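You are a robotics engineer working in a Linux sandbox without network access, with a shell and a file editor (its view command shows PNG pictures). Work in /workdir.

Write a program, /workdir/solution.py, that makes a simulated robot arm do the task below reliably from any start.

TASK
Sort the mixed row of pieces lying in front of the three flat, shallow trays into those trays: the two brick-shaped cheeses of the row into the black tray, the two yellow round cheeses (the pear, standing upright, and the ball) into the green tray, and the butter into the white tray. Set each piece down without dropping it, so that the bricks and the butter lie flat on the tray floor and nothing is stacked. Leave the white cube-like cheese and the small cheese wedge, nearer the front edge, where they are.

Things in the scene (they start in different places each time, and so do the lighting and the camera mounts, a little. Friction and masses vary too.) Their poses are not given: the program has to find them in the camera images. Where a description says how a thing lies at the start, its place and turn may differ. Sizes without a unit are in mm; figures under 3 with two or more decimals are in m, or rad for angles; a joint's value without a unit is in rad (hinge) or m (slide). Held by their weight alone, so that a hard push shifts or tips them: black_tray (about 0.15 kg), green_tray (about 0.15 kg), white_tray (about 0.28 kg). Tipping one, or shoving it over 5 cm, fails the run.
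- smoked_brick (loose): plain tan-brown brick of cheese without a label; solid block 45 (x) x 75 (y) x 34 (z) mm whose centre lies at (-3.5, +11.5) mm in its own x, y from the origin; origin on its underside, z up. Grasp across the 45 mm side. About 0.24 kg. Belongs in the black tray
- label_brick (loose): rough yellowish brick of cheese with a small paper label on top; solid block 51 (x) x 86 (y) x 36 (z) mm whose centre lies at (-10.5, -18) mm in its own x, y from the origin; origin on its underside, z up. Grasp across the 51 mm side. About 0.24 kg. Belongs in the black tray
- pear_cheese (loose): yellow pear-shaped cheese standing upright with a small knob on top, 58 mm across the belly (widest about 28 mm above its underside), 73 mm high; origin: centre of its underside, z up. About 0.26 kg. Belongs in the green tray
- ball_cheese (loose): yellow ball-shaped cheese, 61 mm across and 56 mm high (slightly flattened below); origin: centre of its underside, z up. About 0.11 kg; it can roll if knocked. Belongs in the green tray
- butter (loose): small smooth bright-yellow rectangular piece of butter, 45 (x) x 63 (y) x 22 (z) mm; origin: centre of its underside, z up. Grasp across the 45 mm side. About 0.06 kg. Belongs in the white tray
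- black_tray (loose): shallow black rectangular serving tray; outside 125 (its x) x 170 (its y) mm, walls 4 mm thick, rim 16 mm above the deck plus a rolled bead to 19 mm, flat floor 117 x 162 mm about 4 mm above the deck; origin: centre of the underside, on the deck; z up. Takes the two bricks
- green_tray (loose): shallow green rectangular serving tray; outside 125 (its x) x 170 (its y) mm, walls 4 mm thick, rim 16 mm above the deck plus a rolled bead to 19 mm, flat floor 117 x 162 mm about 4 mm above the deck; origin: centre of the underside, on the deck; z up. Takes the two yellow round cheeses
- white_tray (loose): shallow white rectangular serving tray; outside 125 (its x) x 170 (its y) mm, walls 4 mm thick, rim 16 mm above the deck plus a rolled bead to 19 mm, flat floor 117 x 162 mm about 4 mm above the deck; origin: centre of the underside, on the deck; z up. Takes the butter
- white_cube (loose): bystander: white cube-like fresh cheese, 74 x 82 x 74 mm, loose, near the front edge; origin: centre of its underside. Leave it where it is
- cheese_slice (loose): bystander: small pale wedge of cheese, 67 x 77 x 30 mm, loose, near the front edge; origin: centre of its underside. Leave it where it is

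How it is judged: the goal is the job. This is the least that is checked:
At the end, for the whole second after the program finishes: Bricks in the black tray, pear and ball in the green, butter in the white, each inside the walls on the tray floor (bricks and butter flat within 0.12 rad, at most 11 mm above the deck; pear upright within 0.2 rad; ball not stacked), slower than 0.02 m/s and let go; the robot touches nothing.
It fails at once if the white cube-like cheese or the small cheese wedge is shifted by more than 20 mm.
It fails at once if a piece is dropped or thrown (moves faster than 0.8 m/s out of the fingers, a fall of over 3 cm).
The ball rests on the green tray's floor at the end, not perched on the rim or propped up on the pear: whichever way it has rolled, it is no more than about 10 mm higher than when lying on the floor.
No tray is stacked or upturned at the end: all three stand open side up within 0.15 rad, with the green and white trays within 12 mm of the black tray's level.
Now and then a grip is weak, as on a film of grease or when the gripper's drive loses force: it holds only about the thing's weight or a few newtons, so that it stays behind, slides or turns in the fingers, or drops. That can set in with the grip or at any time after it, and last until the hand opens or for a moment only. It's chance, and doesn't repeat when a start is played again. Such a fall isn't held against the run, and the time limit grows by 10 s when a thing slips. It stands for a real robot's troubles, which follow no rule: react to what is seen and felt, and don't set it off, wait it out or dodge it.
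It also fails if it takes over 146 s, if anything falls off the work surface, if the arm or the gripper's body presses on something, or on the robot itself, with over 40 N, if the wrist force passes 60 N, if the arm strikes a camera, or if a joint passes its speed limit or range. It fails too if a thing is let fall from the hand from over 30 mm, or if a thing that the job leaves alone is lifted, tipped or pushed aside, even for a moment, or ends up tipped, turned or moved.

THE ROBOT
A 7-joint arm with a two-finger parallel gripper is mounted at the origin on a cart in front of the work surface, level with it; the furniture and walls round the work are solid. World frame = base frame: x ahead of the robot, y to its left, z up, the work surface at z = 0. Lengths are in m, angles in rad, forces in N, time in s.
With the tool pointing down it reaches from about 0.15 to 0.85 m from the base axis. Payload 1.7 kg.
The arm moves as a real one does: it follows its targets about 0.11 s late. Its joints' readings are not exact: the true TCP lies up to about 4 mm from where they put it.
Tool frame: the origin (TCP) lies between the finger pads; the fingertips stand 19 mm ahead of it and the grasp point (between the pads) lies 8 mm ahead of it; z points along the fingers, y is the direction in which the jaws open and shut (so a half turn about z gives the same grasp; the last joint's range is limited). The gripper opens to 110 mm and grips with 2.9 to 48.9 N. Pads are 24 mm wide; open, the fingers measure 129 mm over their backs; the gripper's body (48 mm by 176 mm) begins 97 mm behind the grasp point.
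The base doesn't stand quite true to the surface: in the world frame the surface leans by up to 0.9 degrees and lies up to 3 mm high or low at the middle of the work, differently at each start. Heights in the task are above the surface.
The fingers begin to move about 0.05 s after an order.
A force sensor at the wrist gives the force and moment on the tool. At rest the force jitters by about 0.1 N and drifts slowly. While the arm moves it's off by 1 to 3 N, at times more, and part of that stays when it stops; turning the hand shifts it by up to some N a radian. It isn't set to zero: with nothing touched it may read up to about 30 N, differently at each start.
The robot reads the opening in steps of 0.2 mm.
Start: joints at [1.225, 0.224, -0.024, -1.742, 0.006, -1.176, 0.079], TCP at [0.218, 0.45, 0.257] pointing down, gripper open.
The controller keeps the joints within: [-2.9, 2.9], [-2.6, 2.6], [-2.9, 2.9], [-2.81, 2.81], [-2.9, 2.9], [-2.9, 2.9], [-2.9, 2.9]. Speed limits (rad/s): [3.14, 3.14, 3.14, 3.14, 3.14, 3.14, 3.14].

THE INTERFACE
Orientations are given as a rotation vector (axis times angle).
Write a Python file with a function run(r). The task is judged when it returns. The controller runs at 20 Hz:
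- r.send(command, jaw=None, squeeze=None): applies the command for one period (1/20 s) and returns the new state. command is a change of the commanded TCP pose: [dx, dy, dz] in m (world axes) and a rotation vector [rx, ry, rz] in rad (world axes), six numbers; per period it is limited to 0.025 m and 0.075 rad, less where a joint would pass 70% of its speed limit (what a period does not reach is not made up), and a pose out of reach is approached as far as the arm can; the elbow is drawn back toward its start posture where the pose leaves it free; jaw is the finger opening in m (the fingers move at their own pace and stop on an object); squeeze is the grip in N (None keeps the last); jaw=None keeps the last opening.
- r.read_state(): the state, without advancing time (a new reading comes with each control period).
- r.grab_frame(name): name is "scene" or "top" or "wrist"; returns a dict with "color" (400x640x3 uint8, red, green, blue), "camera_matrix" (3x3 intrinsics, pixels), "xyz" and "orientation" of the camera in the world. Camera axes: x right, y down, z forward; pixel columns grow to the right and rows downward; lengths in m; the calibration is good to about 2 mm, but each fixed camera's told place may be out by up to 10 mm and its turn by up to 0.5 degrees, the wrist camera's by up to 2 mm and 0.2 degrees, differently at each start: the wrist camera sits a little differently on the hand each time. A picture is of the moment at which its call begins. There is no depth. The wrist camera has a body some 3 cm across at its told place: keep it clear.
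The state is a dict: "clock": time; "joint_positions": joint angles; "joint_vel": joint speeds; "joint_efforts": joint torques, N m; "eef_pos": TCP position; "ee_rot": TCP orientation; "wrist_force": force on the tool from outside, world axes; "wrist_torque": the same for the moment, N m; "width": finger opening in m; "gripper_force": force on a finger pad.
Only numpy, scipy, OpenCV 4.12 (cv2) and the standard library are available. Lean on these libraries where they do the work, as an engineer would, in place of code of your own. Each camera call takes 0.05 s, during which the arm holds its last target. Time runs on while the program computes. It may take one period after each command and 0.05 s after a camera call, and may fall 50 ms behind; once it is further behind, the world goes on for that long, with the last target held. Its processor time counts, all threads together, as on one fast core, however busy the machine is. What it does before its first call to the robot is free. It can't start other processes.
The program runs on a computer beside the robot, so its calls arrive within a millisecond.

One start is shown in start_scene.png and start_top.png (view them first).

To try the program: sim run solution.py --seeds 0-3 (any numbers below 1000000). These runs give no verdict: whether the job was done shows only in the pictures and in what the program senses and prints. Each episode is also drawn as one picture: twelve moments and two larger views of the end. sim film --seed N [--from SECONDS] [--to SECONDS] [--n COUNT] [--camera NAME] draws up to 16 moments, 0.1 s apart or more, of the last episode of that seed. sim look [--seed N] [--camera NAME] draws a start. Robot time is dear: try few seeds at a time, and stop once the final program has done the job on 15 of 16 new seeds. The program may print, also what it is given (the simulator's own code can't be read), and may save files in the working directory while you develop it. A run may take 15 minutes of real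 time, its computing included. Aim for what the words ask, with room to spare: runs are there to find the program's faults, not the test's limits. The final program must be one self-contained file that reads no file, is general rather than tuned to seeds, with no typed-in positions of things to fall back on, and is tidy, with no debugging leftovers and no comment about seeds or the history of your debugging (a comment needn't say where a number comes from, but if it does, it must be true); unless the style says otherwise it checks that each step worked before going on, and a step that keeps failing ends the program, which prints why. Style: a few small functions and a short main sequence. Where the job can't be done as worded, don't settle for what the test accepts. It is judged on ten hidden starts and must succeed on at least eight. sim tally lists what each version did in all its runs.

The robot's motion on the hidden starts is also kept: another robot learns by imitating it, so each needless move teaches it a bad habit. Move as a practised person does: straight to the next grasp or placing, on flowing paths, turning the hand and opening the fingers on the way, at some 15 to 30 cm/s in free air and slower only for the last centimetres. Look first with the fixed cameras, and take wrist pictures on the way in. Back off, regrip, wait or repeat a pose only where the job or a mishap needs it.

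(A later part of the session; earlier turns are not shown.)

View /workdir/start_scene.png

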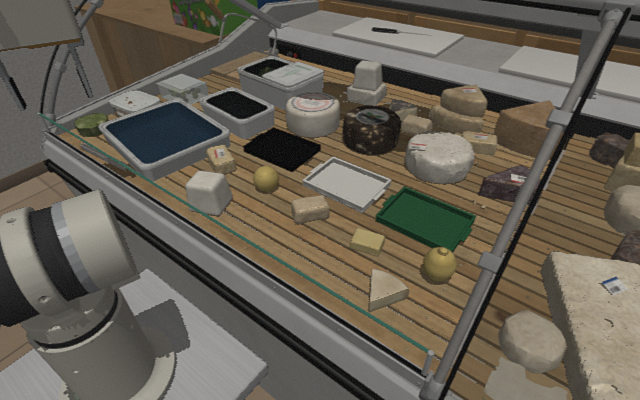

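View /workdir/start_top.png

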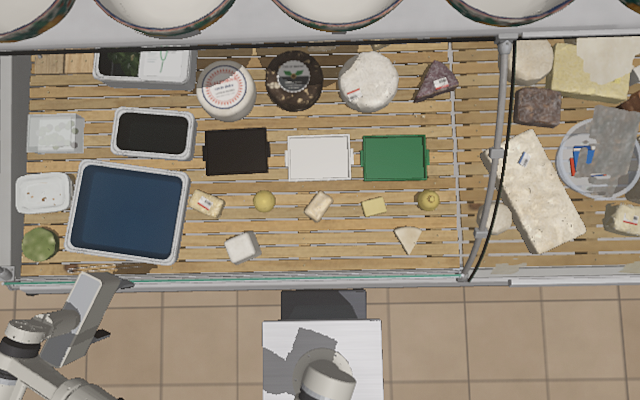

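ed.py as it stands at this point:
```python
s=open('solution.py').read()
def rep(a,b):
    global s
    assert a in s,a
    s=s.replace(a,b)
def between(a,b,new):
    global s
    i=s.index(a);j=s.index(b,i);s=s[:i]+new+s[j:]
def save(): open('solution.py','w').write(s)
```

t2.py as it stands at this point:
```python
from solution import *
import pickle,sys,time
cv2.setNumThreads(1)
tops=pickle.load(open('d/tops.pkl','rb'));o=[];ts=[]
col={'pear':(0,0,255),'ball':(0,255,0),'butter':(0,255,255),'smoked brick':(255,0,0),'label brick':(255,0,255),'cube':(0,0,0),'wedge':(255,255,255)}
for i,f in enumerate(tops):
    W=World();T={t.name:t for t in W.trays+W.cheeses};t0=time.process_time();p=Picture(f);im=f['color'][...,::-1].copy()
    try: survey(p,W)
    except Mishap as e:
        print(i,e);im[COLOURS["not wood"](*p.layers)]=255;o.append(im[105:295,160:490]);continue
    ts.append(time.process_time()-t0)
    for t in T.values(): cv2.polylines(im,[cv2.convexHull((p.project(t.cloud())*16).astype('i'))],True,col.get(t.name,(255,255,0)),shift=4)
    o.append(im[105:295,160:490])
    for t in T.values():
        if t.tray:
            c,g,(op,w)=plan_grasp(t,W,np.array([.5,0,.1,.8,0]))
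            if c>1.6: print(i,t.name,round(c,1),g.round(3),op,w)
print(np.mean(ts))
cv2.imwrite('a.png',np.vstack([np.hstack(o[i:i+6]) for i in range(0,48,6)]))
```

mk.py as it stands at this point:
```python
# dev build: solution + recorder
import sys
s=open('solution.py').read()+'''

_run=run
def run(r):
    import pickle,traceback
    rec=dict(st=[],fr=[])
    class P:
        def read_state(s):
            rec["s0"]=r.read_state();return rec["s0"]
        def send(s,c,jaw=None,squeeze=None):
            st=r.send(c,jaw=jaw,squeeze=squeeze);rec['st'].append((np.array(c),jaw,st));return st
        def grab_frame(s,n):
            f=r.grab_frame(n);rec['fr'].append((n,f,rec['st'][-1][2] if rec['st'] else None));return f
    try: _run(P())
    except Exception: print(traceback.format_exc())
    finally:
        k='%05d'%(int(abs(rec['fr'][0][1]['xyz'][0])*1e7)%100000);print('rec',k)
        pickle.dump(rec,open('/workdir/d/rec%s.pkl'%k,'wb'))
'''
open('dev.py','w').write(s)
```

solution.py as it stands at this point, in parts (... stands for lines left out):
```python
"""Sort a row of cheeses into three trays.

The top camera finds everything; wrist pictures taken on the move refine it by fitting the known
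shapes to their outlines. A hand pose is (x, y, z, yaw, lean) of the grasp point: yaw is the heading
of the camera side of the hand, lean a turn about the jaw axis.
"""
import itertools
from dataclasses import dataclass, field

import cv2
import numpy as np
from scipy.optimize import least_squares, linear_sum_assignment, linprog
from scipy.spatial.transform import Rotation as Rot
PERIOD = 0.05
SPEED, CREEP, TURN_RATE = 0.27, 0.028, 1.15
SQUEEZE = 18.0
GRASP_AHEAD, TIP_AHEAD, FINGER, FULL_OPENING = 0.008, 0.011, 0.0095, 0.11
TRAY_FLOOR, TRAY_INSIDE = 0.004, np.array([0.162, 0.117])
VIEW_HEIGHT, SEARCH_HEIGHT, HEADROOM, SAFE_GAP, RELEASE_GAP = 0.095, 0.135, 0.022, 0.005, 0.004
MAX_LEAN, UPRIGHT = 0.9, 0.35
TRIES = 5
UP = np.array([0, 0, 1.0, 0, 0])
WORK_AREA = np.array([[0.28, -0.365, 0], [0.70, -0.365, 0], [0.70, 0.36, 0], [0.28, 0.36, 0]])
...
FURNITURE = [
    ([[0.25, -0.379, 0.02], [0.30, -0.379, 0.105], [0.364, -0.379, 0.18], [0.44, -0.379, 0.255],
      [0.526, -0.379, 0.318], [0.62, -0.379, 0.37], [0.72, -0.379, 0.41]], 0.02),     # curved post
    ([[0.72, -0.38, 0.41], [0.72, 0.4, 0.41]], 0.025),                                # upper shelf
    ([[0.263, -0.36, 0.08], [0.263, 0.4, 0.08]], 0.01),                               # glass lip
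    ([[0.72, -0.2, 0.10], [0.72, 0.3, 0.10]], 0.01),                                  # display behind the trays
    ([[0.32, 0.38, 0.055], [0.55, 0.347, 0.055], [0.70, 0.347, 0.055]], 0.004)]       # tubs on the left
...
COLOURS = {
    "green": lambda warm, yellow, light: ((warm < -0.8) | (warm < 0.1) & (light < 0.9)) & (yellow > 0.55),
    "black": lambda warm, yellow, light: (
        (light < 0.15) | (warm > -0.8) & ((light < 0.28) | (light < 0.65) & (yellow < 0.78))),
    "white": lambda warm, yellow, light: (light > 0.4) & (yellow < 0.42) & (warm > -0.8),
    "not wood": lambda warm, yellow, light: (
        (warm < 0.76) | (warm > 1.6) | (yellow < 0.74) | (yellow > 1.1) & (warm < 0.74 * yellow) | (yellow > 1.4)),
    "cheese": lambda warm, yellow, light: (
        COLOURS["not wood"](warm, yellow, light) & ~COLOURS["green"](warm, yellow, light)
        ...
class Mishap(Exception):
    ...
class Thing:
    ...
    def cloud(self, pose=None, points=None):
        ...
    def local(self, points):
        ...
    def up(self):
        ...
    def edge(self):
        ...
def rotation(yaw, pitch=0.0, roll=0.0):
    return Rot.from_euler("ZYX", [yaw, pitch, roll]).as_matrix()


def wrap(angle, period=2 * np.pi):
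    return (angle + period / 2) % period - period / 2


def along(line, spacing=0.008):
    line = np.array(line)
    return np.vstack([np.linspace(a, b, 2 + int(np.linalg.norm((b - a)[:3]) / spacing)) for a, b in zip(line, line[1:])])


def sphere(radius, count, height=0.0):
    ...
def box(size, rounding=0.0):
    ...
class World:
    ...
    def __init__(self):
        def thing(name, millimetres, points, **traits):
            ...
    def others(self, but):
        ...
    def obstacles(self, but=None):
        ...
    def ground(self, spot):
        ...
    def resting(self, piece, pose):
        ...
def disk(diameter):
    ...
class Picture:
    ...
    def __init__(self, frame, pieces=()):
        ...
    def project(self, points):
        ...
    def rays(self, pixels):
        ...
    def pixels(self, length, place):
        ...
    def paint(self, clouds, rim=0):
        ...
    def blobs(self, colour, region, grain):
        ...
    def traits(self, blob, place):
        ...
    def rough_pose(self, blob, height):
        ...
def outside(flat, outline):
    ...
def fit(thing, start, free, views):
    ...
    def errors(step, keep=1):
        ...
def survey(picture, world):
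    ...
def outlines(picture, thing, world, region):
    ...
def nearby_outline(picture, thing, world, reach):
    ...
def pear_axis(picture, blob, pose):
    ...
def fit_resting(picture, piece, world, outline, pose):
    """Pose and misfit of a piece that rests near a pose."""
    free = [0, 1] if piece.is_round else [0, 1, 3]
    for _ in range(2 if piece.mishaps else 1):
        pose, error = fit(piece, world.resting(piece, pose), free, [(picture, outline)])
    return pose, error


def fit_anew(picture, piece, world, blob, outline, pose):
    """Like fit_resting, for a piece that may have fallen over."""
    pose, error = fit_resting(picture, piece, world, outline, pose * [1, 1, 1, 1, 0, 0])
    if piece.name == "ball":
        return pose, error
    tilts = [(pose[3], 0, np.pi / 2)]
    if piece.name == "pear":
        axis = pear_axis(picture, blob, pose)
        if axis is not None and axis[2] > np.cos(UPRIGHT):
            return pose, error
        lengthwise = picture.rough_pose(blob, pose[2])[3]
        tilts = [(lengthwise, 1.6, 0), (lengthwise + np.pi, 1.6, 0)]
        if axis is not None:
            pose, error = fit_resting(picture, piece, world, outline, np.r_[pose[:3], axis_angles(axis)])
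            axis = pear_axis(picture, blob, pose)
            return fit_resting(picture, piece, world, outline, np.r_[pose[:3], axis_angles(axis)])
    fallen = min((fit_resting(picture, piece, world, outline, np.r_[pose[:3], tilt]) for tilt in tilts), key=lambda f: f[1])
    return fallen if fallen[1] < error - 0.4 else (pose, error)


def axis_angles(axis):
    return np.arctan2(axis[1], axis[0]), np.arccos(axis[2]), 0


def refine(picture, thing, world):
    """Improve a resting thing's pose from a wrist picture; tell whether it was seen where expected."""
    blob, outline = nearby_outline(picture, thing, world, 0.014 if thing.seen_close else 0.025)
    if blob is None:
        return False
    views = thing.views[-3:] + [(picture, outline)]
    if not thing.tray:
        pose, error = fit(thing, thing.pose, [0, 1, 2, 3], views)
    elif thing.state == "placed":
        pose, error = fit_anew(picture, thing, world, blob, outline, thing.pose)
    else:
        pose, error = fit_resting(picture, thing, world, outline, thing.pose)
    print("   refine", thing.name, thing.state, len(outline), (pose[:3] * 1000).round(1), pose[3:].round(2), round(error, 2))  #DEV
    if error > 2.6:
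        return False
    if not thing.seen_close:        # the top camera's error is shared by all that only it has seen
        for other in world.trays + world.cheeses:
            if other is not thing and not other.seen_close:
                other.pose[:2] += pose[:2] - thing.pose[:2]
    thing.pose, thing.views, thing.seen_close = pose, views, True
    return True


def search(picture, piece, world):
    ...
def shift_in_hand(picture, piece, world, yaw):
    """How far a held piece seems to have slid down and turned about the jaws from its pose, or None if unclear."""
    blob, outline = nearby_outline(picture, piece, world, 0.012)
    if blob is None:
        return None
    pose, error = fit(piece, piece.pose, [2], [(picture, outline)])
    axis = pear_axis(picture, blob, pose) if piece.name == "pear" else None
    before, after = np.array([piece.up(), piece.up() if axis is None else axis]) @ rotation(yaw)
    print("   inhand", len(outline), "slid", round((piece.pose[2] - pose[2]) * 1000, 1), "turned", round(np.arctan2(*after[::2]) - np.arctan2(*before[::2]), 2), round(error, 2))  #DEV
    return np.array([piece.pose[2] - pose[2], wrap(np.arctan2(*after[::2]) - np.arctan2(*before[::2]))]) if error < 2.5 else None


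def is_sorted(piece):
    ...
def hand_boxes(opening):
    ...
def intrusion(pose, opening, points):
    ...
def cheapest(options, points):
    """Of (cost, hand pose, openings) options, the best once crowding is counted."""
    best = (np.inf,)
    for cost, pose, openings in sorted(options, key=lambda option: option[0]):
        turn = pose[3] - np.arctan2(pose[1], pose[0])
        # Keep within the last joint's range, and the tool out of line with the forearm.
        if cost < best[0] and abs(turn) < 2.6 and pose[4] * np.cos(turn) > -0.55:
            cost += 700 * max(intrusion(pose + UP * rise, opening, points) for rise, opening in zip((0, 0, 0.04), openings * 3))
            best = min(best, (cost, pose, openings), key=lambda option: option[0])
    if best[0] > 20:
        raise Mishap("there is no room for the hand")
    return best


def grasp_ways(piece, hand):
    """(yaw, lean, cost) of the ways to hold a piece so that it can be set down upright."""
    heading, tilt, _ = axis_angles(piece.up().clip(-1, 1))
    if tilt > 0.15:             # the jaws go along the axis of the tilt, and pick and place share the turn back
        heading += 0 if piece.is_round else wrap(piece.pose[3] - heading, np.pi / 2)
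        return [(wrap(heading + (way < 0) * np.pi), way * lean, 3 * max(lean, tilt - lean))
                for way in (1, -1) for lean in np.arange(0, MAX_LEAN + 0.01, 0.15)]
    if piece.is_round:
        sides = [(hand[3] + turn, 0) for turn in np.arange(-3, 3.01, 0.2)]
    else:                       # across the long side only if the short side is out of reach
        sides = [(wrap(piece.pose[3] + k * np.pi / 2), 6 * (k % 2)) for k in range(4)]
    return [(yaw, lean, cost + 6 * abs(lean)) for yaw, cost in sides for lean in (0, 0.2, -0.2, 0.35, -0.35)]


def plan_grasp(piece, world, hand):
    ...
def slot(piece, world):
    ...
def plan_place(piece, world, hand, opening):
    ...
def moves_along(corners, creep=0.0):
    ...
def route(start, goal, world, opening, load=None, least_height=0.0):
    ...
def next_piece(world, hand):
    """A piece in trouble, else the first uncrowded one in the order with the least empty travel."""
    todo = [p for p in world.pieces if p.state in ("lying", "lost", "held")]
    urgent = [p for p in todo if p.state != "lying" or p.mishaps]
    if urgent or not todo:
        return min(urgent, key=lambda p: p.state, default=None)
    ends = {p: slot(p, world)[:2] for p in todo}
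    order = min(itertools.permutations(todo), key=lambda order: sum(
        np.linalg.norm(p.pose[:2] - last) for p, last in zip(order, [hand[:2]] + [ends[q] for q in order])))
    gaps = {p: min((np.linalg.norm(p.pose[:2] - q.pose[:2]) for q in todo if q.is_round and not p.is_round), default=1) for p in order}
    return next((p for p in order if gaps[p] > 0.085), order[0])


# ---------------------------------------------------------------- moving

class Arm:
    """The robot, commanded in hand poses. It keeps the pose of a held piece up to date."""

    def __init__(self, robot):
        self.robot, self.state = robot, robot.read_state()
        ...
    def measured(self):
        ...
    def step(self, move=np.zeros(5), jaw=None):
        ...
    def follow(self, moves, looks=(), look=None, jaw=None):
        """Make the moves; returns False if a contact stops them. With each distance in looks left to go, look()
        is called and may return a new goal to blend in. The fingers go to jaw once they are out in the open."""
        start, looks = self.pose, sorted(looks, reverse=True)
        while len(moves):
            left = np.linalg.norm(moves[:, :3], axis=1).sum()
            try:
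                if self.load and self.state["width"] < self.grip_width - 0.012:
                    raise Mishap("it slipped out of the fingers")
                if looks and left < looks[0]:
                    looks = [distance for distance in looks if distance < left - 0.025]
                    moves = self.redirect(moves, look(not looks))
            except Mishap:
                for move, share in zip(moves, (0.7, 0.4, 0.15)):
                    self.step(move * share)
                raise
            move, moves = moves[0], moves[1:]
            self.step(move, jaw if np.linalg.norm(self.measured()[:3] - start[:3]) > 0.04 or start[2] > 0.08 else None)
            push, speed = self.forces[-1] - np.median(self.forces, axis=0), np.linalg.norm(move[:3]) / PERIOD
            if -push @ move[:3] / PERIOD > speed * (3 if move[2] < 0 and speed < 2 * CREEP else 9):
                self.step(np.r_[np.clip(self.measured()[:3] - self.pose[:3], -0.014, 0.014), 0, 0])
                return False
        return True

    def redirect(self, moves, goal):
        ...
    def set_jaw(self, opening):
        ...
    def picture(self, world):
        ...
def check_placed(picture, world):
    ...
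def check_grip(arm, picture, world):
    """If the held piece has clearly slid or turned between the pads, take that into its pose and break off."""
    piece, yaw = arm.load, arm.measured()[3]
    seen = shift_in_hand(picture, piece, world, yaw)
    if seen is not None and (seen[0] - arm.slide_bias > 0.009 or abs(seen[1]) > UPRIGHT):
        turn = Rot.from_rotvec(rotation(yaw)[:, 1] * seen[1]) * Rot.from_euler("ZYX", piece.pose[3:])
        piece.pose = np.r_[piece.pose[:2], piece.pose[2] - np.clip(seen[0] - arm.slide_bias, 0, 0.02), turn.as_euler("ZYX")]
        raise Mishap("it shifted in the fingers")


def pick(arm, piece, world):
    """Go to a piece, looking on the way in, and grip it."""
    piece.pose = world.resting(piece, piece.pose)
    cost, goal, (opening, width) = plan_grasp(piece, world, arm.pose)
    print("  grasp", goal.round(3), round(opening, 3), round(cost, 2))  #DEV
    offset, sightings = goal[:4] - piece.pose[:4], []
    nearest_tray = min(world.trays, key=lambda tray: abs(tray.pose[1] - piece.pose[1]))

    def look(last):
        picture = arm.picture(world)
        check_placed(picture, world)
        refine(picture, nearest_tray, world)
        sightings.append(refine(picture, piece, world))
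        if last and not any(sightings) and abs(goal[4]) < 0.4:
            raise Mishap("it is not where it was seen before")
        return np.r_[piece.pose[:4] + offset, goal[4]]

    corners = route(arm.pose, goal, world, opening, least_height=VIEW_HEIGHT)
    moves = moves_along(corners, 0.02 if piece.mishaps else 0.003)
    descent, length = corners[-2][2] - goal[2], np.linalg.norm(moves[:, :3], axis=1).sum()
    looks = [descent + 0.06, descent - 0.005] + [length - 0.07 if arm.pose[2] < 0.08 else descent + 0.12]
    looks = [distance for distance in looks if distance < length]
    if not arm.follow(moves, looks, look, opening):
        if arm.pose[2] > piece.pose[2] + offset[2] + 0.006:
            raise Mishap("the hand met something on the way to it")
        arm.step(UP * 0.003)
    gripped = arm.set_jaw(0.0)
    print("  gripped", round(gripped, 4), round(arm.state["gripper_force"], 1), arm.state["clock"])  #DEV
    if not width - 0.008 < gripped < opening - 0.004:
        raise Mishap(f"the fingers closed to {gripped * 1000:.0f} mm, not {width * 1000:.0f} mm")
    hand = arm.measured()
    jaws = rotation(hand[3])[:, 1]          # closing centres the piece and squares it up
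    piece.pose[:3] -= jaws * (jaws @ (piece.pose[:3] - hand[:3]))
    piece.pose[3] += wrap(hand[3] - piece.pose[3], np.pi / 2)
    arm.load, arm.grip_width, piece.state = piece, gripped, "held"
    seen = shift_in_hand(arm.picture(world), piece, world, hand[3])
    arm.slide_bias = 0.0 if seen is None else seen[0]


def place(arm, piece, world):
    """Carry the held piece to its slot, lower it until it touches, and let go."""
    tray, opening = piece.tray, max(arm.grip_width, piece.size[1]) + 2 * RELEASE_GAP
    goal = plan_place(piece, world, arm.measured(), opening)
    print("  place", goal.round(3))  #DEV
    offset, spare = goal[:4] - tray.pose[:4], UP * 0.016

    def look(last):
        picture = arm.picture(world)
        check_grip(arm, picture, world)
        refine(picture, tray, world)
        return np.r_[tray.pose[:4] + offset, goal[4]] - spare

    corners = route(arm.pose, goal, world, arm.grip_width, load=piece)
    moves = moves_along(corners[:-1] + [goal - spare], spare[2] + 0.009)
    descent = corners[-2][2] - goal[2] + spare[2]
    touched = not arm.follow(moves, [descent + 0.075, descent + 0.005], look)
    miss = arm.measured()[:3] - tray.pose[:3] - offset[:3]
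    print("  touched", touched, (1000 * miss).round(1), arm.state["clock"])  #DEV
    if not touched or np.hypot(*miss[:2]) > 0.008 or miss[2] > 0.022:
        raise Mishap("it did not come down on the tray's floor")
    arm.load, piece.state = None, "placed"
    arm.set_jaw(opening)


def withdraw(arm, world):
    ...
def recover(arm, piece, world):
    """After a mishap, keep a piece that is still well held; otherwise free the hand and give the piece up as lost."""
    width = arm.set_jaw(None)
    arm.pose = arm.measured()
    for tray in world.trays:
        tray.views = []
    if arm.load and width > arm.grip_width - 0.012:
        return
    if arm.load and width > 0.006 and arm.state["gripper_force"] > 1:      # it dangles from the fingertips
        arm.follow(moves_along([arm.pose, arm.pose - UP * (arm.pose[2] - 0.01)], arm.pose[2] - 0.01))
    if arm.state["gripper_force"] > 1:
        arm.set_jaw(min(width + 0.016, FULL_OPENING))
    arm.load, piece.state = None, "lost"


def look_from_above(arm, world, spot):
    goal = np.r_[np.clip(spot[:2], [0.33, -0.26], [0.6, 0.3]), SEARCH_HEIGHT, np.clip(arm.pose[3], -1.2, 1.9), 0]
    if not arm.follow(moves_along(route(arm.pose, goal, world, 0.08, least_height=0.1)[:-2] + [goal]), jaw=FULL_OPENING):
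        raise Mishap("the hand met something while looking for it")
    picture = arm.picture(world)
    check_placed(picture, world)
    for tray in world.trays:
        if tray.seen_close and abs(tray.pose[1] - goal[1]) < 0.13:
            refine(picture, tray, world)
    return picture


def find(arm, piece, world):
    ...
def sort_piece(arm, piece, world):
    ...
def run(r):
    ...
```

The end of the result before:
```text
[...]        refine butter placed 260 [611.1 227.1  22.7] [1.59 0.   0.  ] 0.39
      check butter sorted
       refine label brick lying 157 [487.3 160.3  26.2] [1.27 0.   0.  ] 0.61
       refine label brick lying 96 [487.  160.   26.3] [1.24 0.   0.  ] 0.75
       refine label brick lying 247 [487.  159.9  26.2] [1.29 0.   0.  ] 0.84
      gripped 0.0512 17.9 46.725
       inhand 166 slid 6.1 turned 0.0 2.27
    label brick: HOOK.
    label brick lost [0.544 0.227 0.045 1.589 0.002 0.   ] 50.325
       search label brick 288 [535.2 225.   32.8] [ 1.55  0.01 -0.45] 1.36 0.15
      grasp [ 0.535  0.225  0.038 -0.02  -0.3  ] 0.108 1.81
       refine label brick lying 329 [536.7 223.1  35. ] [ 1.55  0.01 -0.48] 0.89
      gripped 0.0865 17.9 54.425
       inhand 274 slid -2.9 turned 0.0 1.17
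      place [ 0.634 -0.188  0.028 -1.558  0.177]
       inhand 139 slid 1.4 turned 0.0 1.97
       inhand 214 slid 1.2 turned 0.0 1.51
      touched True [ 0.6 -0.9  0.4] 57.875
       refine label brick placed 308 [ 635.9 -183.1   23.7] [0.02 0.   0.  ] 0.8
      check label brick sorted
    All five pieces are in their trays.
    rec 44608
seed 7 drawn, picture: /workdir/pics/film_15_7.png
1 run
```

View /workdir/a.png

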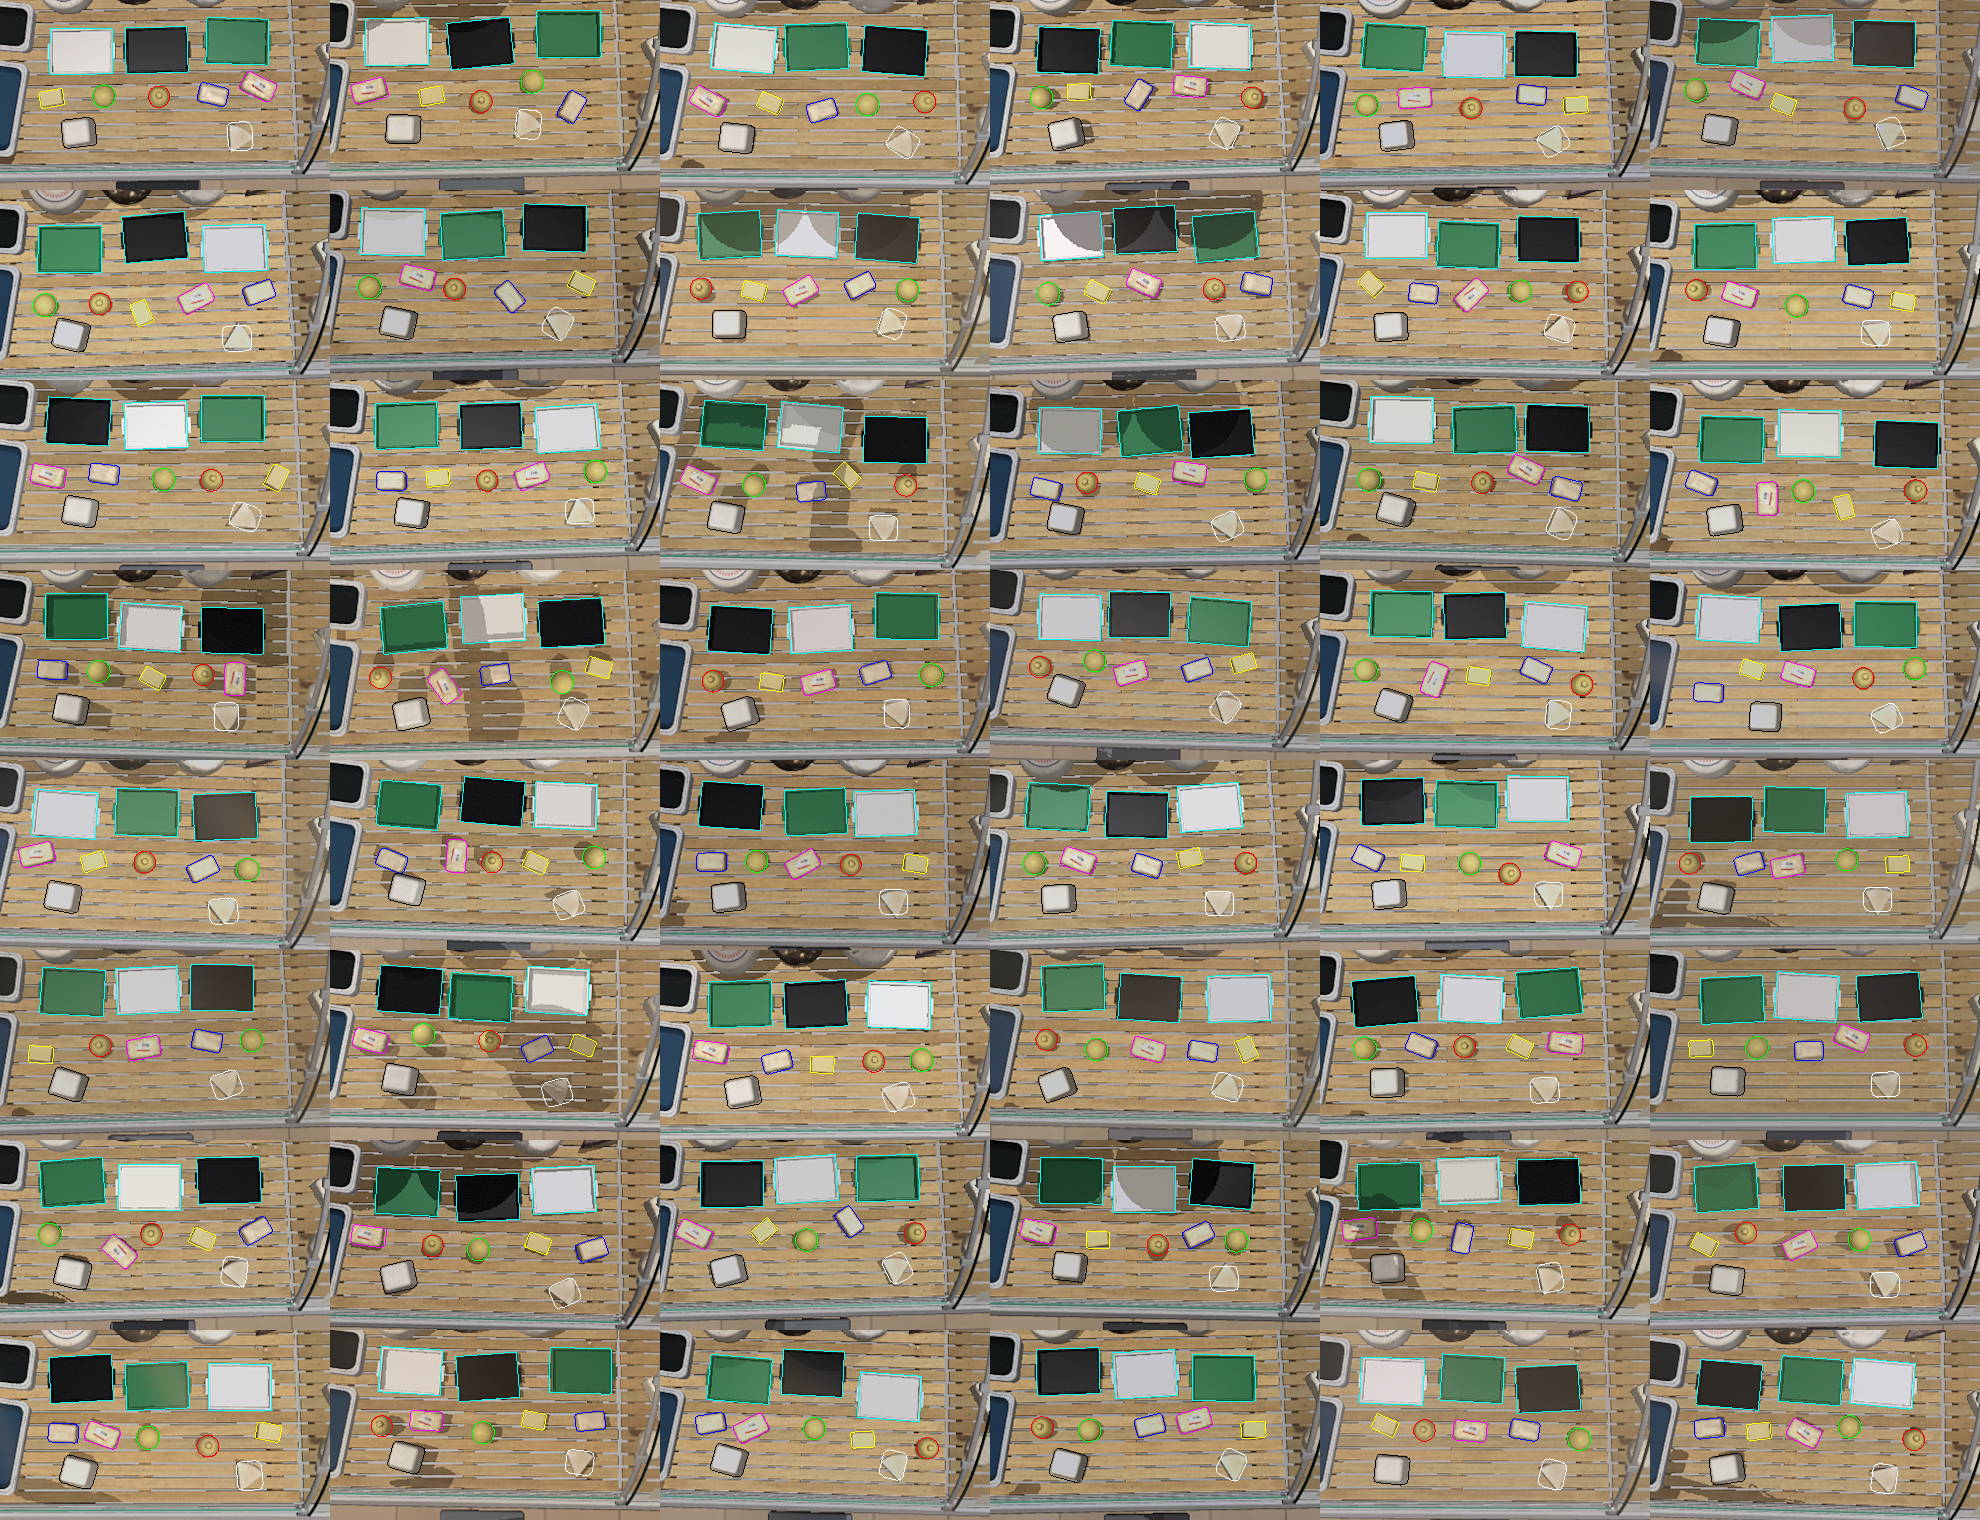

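```bash
cd /workdir; python3 - <<'E'
from ed import *
rep('''            cost += 700 * max(intrusion(pose + UP * rise, opening, points) for rise, opening in zip((0, 0, 0.04), openings * 3))
            best = min(best, (cost, pose, openings), key=lambda option: option[0])
    if best[0] > 20:
        raise Mishap("there is no room for the hand")
''','''            depth = max(intrusion(pose + UP * rise, opening, points) for opening in openings for rise in (0, 0.04))
            cost += 700 * depth + 3500 * max(0, depth - 0.003)
            best = min(best, (cost, pose, openings), key=lambda option: option[0])
    if best[0] > 60:
        raise Mishap("there is no room for the hand")
''')
between("def fit_anew","def refine",'''def fit_anew(picture, piece, world, blob, outline, pose):
    """Like fit_resting, for a piece that may have fallen over."""
    pose, error = fit_resting(picture, piece, world, outline, pose * [1, 1, 1, 1, 0, 0])
    axis = pear_axis(picture, blob, pose) if piece.name == "pear" else None
    if piece.name == "ball" or axis is not None and axis[2] > np.cos(UPRIGHT):
        return pose, error
    if axis is not None:
        return fit_resting(picture, piece, world, outline, np.r_[pose[:3], heading_and_tilt(axis), 0])
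    heading = picture.rough_pose(blob, pose[2])[3]
    falls = [(heading, 1.6, 0), (heading + np.pi, 1.6, 0)] if piece.is_round else [(heading, 0, np.pi / 2)]
    fallen = min((fit_resting(picture, piece, world, outline, np.r_[pose[:3], fall]) for fall in falls), key=lambda f: f[1])
    return fallen if fallen[1] < error - 0.4 else (pose, error)


''')
rep("def along(",'''def heading_and_tilt(axis):
    return np.arctan2(axis[1], axis[0]), np.arctan2(np.hypot(*axis[:2]), axis[2])


def along(''')
rep("heading, tilt, _ = axis_angles(piece.up().clip(-1, 1))","heading, tilt = heading_and_tilt(piece.up())")
rep("0.014 if thing.seen_close else 0.025","0.014 if thing.views else 0.025")
rep("jaw if np.linalg.norm(self.measured()[:3] - start[:3]) > 0.04 or start[2] > 0.08 else None","jaw if self.measured()[2] > 0.08 else None")
rep("start, looks = self.pose, sorted(looks, reverse=True)","looks = sorted(looks, reverse=True)")
rep("The fingers go to jaw once they are out in the open.","The fingers go to jaw once they are above the cheeses.")
rep("jaw=FULL_OPENING)","jaw=0.085)")
between("    gaps = {p:","# ---------------------------------------------------------------- moving",'''    for piece in order:
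        with contextlib.suppress(Mishap):
            if piece is order[-1] or plan_grasp(piece, world, hand)[0] < 3:
                return piece
    return order[0]


''')
rep("            if piece is order[-1] or plan_grasp","            if plan_grasp")
rep("import itertools","import contextlib\nimport itertools")
rep("UP * 0.016","UP * 0.03")
rep("if error < 2.5 else None","if error < 3 else None")
rep("arm.slide_bias = 0.0 if seen is None else seen[0]","arm.slide_bias = np.inf if seen is None else seen[0]")
rep("arm.slide_bias > 0.009","arm.slide_bias > 0.01")
rep('''    if arm.load and width > 0.006 and arm.state["gripper_force"] > 1:      # it dangles from the fingertips
''','''    dangling = arm.load and width > 0.006 and arm.state["gripper_force"] > 1
    arm.load, piece.state = None, "lost"
    if dangling:                # still caught by the fingertips: lower it rather than let it fall
''')
rep('''FULL_OPENING))
    arm.load, piece.state = None, "lost"
''','''FULL_OPENING))
''')
save()
E
python3 t2.py; python3 mk.py; sim run dev.py --seeds 10-15 > log1.txt; grep -v "refine\|route\|inhand\|pear axis\| place \[\|lying \[\|check.*sorted" log1.txt
```

```text
12 butter 7.4 [ 0.455 -0.325  0.022  1.07   0.2  ] 0.08499999999999999 0.063
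15 label brick 3.5 [ 0.483 -0.122  0.02   1.408  0.   ] 0.063 0.051
0.11132344516666669
seed 10: ran (30.27 s, 0.07 s of it while the program computed)
  peaks (forces smoothed over 0.04 s; joint_speed as a share of its limit): {'wrist_N': 20.55, 'joint_speed': 0.34}
  printed:
      grasp [0.467 0.284 0.02  1.239 0.   ] 0.068 0.21
      gripped 0.0456 18.0 2.925
      touched True [ 0.6  0.  -4.6] 6.225
      grasp [ 0.473 -0.132  0.018  1.429  0.   ] 0.073 0.93
      gripped 0.0512 17.9 9.575
      touched True [ 0.6 -0.2 -1.7] 12.325
      grasp [ 0.467 -0.293  0.024  0.345  0.   ] 0.08 0.23
      gripped 0.0556 18.0 15.025
      touched True [ 0.4 -0.4 -2.1] 17.725
      grasp [ 0.455 -0.005  0.027  0.954  0.   ] 0.083 0.09
      gripped 0.0575 18.0 20.425
      touched True [ 0.5  0.1 -0.9] 22.825
      grasp [0.475 0.133 0.018 1.938 0.   ] 0.067 0.78
      gripped 0.0451 18.0 25.775
      touched True [ 0.6  0.1 -0.7] 27.825
    All five pieces are in their trays.
    rec 90905
seed 11: ran (29.64 s, 0.09 s of it while the program computed)
  peaks (forces smoothed over 0.04 s; joint_speed as a share of its limit): {'wrist_N': 20.86, 'joint_speed': 0.36}
  printed:
      grasp [0.443 0.264 0.02  1.826 0.   ] 0.068 0.62
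      gripped 0.0458 17.9 2.8417
      touched True [ 1.2  0.1 -0.7] 5.7917
      grasp [0.465 0.151 0.018 1.146 0.   ] 0.067 0.74
      gripped 0.0451 18.0 8.9417
      touched True [ 0.9  0.5 -2.2] 11.1417
      grasp [ 0.442 -0.     0.026  1.154  0.   ] 0.083 0.13
      gripped 0.0575 18.0 13.7417
      touched True [ 0.3  0.1 -5.5] 16.2917
      grasp [ 0.464 -0.144  0.03   1.152  0.   ] 0.08 0.13
      gripped 0.0568 18.0 19.0917
      touched True [ 0.9 -0.5  1.1] 21.1417
      grasp [ 0.456 -0.329  0.03   1.642  0.2  ] 0.108 7.67
      gripped 0.0865 18.0 23.8917
      touched True [ 0.6 -0.3  2.6] 27.2417
    All five pieces are in their trays.
    rec 31635
seed 12: ran (33.85 s, 0.15 s of it while the program computed)
  peaks (forces smoothed over 0.04 s; joint_speed as a share of its limit): {'wrist_N': 23.53, 'joint_speed': 0.36}
  printed:
      grasp [0.468 0.256 0.026 1.12  0.   ] 0.083 0.12
      gripped 0.0585 17.9 2.9
      touched True [0.4 0.3 4.5] 5.55
      grasp [0.459 0.014 0.024 1.843 0.   ] 0.067 0.63
      gripped 0.0449 18.0 8.3
    butter: it slipped out of the fingers.
    butter lost [ 0.46   0.014  0.059  1.85   0.    -0.   ] 9.1
       search butter 201 [454.1  11.9  15.3] [1.87 0.   0.  ] 0.63 0.13
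      grasp [0.454 0.012 0.024 1.869 0.   ] 0.067 0.28
      gripped 0.0449 18.0 12.25
      touched True [-0.   0.  -6.6] 15.25
      grasp [0.479 0.137 0.034 1.256 0.   ] 0.08 0.45
      gripped 0.056 18.0 17.95
      touched True [-0.5  0.4  6.9] 20.3
      grasp [ 0.477 -0.143  0.023  1.544  0.   ] 0.068 0.35
      gripped 0.0458 17.9 23.05
      touched True [ 0.2 -0.3  0.7] 25.7
      grasp [ 0.458 -0.257  0.024 -1.276  0.   ] 0.073 0.97
      gripped 0.0512 17.9 28.75
      touched True [-0.  -0.4  0.8] 31.35
    All five pieces are in their trays.
    rec 12335
seed 13: ran (31.49 s, 0.14 s of it while the program computed)
  peaks (forces smoothed over 0.04 s; joint_speed as a share of its limit): {'wrist_N': 18.76, 'joint_speed': 0.34}
  printed:
      grasp [0.467 0.299 0.026 1.12  0.   ] 0.08 0.12
      gripped 0.0568 18.0 2.8917
      touched True [ 0.5  0.5 -3.4] 5.5917
      grasp [0.489 0.151 0.021 0.724 0.   ] 0.068 0.24
      gripped 0.0458 17.9 8.2917
      touched True [0.8 0.3 1.6] 11.1917
      grasp [ 0.494 -0.138  0.02   1.282  0.   ] 0.073 0.82
      gripped 0.051 18.0 14.3917
    label brick: it shifted in the fingers.
    label brick held [ 0.568 -0.195  0.068  0.547 -0.002  0.   ] 16.0417
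      touched True [ -0.   -0.3 -13.8] 18.2917
      grasp [ 0.453 -0.292  0.025  0.559  0.   ] 0.083 0.31
      gripped 0.0596 18.0 20.9917
      touched True [ 0.1 -0.4 -3.2] 23.8917
      grasp [0.458 0.01  0.022 1.813 0.   ] 0.067 0.68
      gripped 0.0451 18.0 26.6417
      touched True [ 0.3 -0.2 -1.7] 28.9917
    All five pieces are in their trays.
    rec 76510
seed 14: ran (54.94 s, 0.09 s of it while the program computed)
  peaks (forces smoothed over 0.04 s; joint_speed as a share of its limit): {'wrist_N': 18.6, 'joint_speed': 0.35}
  printed:
      grasp [0.459 0.283 0.02  1.808 0.   ] 0.068 0.61
      gripped 0.046 17.8 2.8417
      touched True [ 0.2 -0.1 -9.1] 6.3417
      grasp [ 0.423  0.044  0.034 -0.048  0.   ] 0.08 0.11
      gripped 0.056 17.8 9.1417
      touched True [ 0.5 -0.6 -9.8] 12.2417
      grasp [ 0.477 -0.281  0.024 -1.371  0.   ] 0.067 0.64
      gripped 0.0451 17.9 14.8417
      touched True [ 0.5 -0.2  0.9] 18.3417
      grasp [ 0.471  0.15   0.022 -1.291  0.   ] 0.083 0.36
      gripped 0.0589 18.0 20.9917
      touched True [ 0.4  0.  -3.3] 24.2917
      grasp [ 0.458 -0.112  0.015 -1.097  0.   ] 0.073 0.41
      gripped 0.0512 17.9 26.8917
      touched True [-0.4 -0.  -4.1] 29.4917
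      check label brick lost
    label brick lost [ 6.150e-01 -3.300e-02  2.000e-02 -3.076e+00 -1.000e-03 -0.000e+00] 30.5917
       search label brick 207 [627.  -41.9  30.8] [1.29 0.18 0.  ] 3.65 0.02
       search label brick 66 [612.2 -22.3  24.2] [0.07 0.   0.  ] 0.36 0.09
       search label brick 47 [726.7 282.6  28.4] [0.7  0.   1.57] 1.76 0.32
       search label brick 200 [621.3 -47.   31. ] [ 0.6   0.1  -0.16] 3.44 0.03
    label brick: it is not to be seen.
    label brick lost [ 0.612 -0.022  0.024  0.072  0.     0.   ] 36.5417
       search label brick 198 [603.7 -45.3  31.4] [1.84 0.19 0.  ] 3.54 0.02
       search label brick 66 [612.1 -22.1  24.5] [0.08 0.   0.  ] 0.36 0.09
       search label brick 45 [726.6 246.   21.9] [1.77 0.   0.  ] 2.19 0.32
       search label brick 162 [629.2 -40.9  31.1] [1.71 0.18 0.  ] 3.67 0.02
    label brick: it is not to be seen.
    label brick lost [ 0.612 -0.022  0.024  0.078  0.     0.   ] 42.3417
       search label brick 142 [619.3 -41.9  31.1] [1.59 0.18 0.  ] 3.37 0.03
       search label brick 66 [612.1 -22.1  24.5] [0.08 0.   0.  ] 0.36 0.09
       search label brick 47 [739.6 261.5  21.9] [-0.1  0.   0. ] 1.67 0.32
       search label brick 242 [621.  -45.   31.5] [3.1  0.   1.57] 3.38 0.02
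    label brick: it is not to be seen.
    label brick lost [ 0.612 -0.022  0.024  0.078  0.     0.   ] 48.0917
       search label brick 190 [627.3 -41.9  31.1] [1.62 0.18 0.  ] 3.6 0.03
       search label brick 66 [612.2 -22.3  24.5] [0.07 0.   0.  ] 0.36 0.09
       search label brick 57 [730.  281.5  21.9] [1.12 0.   0.  ] 2.07 0.32
       search label brick 188 [624.5 -40.6  31.1] [1.81 0.18 0.  ] 3.56 0.04
    label brick: it is not to be seen.
    Stopped: the label brick failed 5 times.
    rec 21173
seed 15: ran (34.4 s)
  peaks (forces smoothed over 0.04 s; joint_speed as a share of its limit): {'wrist_N': 20.39, 'joint_speed': 0.37}
  printed:
      grasp [0.485 0.297 0.02  1.406 0.   ] 0.073 0.32
      gripped 0.051 18.0 2.85
      touched True [ 0.6  0.3 -5. ] 6.05
      grasp [ 0.478  0.126  0.018 -0.39   0.   ] 0.068 0.33
      gripped 0.0458 17.9 8.9
      touched True [0.4 0.4 0.7] 11.0
      grasp [ 0.464 -0.002  0.025 -0.073  0.   ] 0.083 0.11
      gripped 0.0581 18.0 13.9
    ball: it slipped out of the fingers.
    ball lost [ 4.780e-01 -2.000e-02  6.900e-02  1.386e+00  0.000e+00  1.000e-03] 14.8
       search ball 178 [461.6  -4.3  35.2] [2.96 0.   0.  ] 1.21 0.12
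      grasp [ 0.462 -0.004  0.032 -0.185  0.   ] 0.083 0.14
      gripped 0.0585 18.0 17.9
      touched True [0.7 0.5 1.6] 20.2
      grasp [ 0.475 -0.148  0.025 -0.991  0.   ] 0.08 0.3
      gripped 0.0558 18.0 22.9
      touched True [0.7 0.3 0.3] 25.3
      grasp [ 0.471 -0.292  0.018  1.138  0.   ] 0.067 1.19
      gripped 0.0449 18.0 29.35
      touched True [ 0.7 -0.  -1.6] 31.95
    All five pieces are in their trays.
    rec 43245
seed 10 drawn, picture: /workdir/pics/film_21_10.png
seed 11 drawn, picture: /workdir/pics/film_21_11.png
seed 12 drawn, picture: /workdir/pics/film_21_12.png
seed 13 drawn, picture: /workdir/pics/film_21_13.png
seed 14 drawn, picture: /workdir/pics/film_21_14.png
seed 15 drawn, picture: /workdir/pics/film_21_15.png
6 run
```

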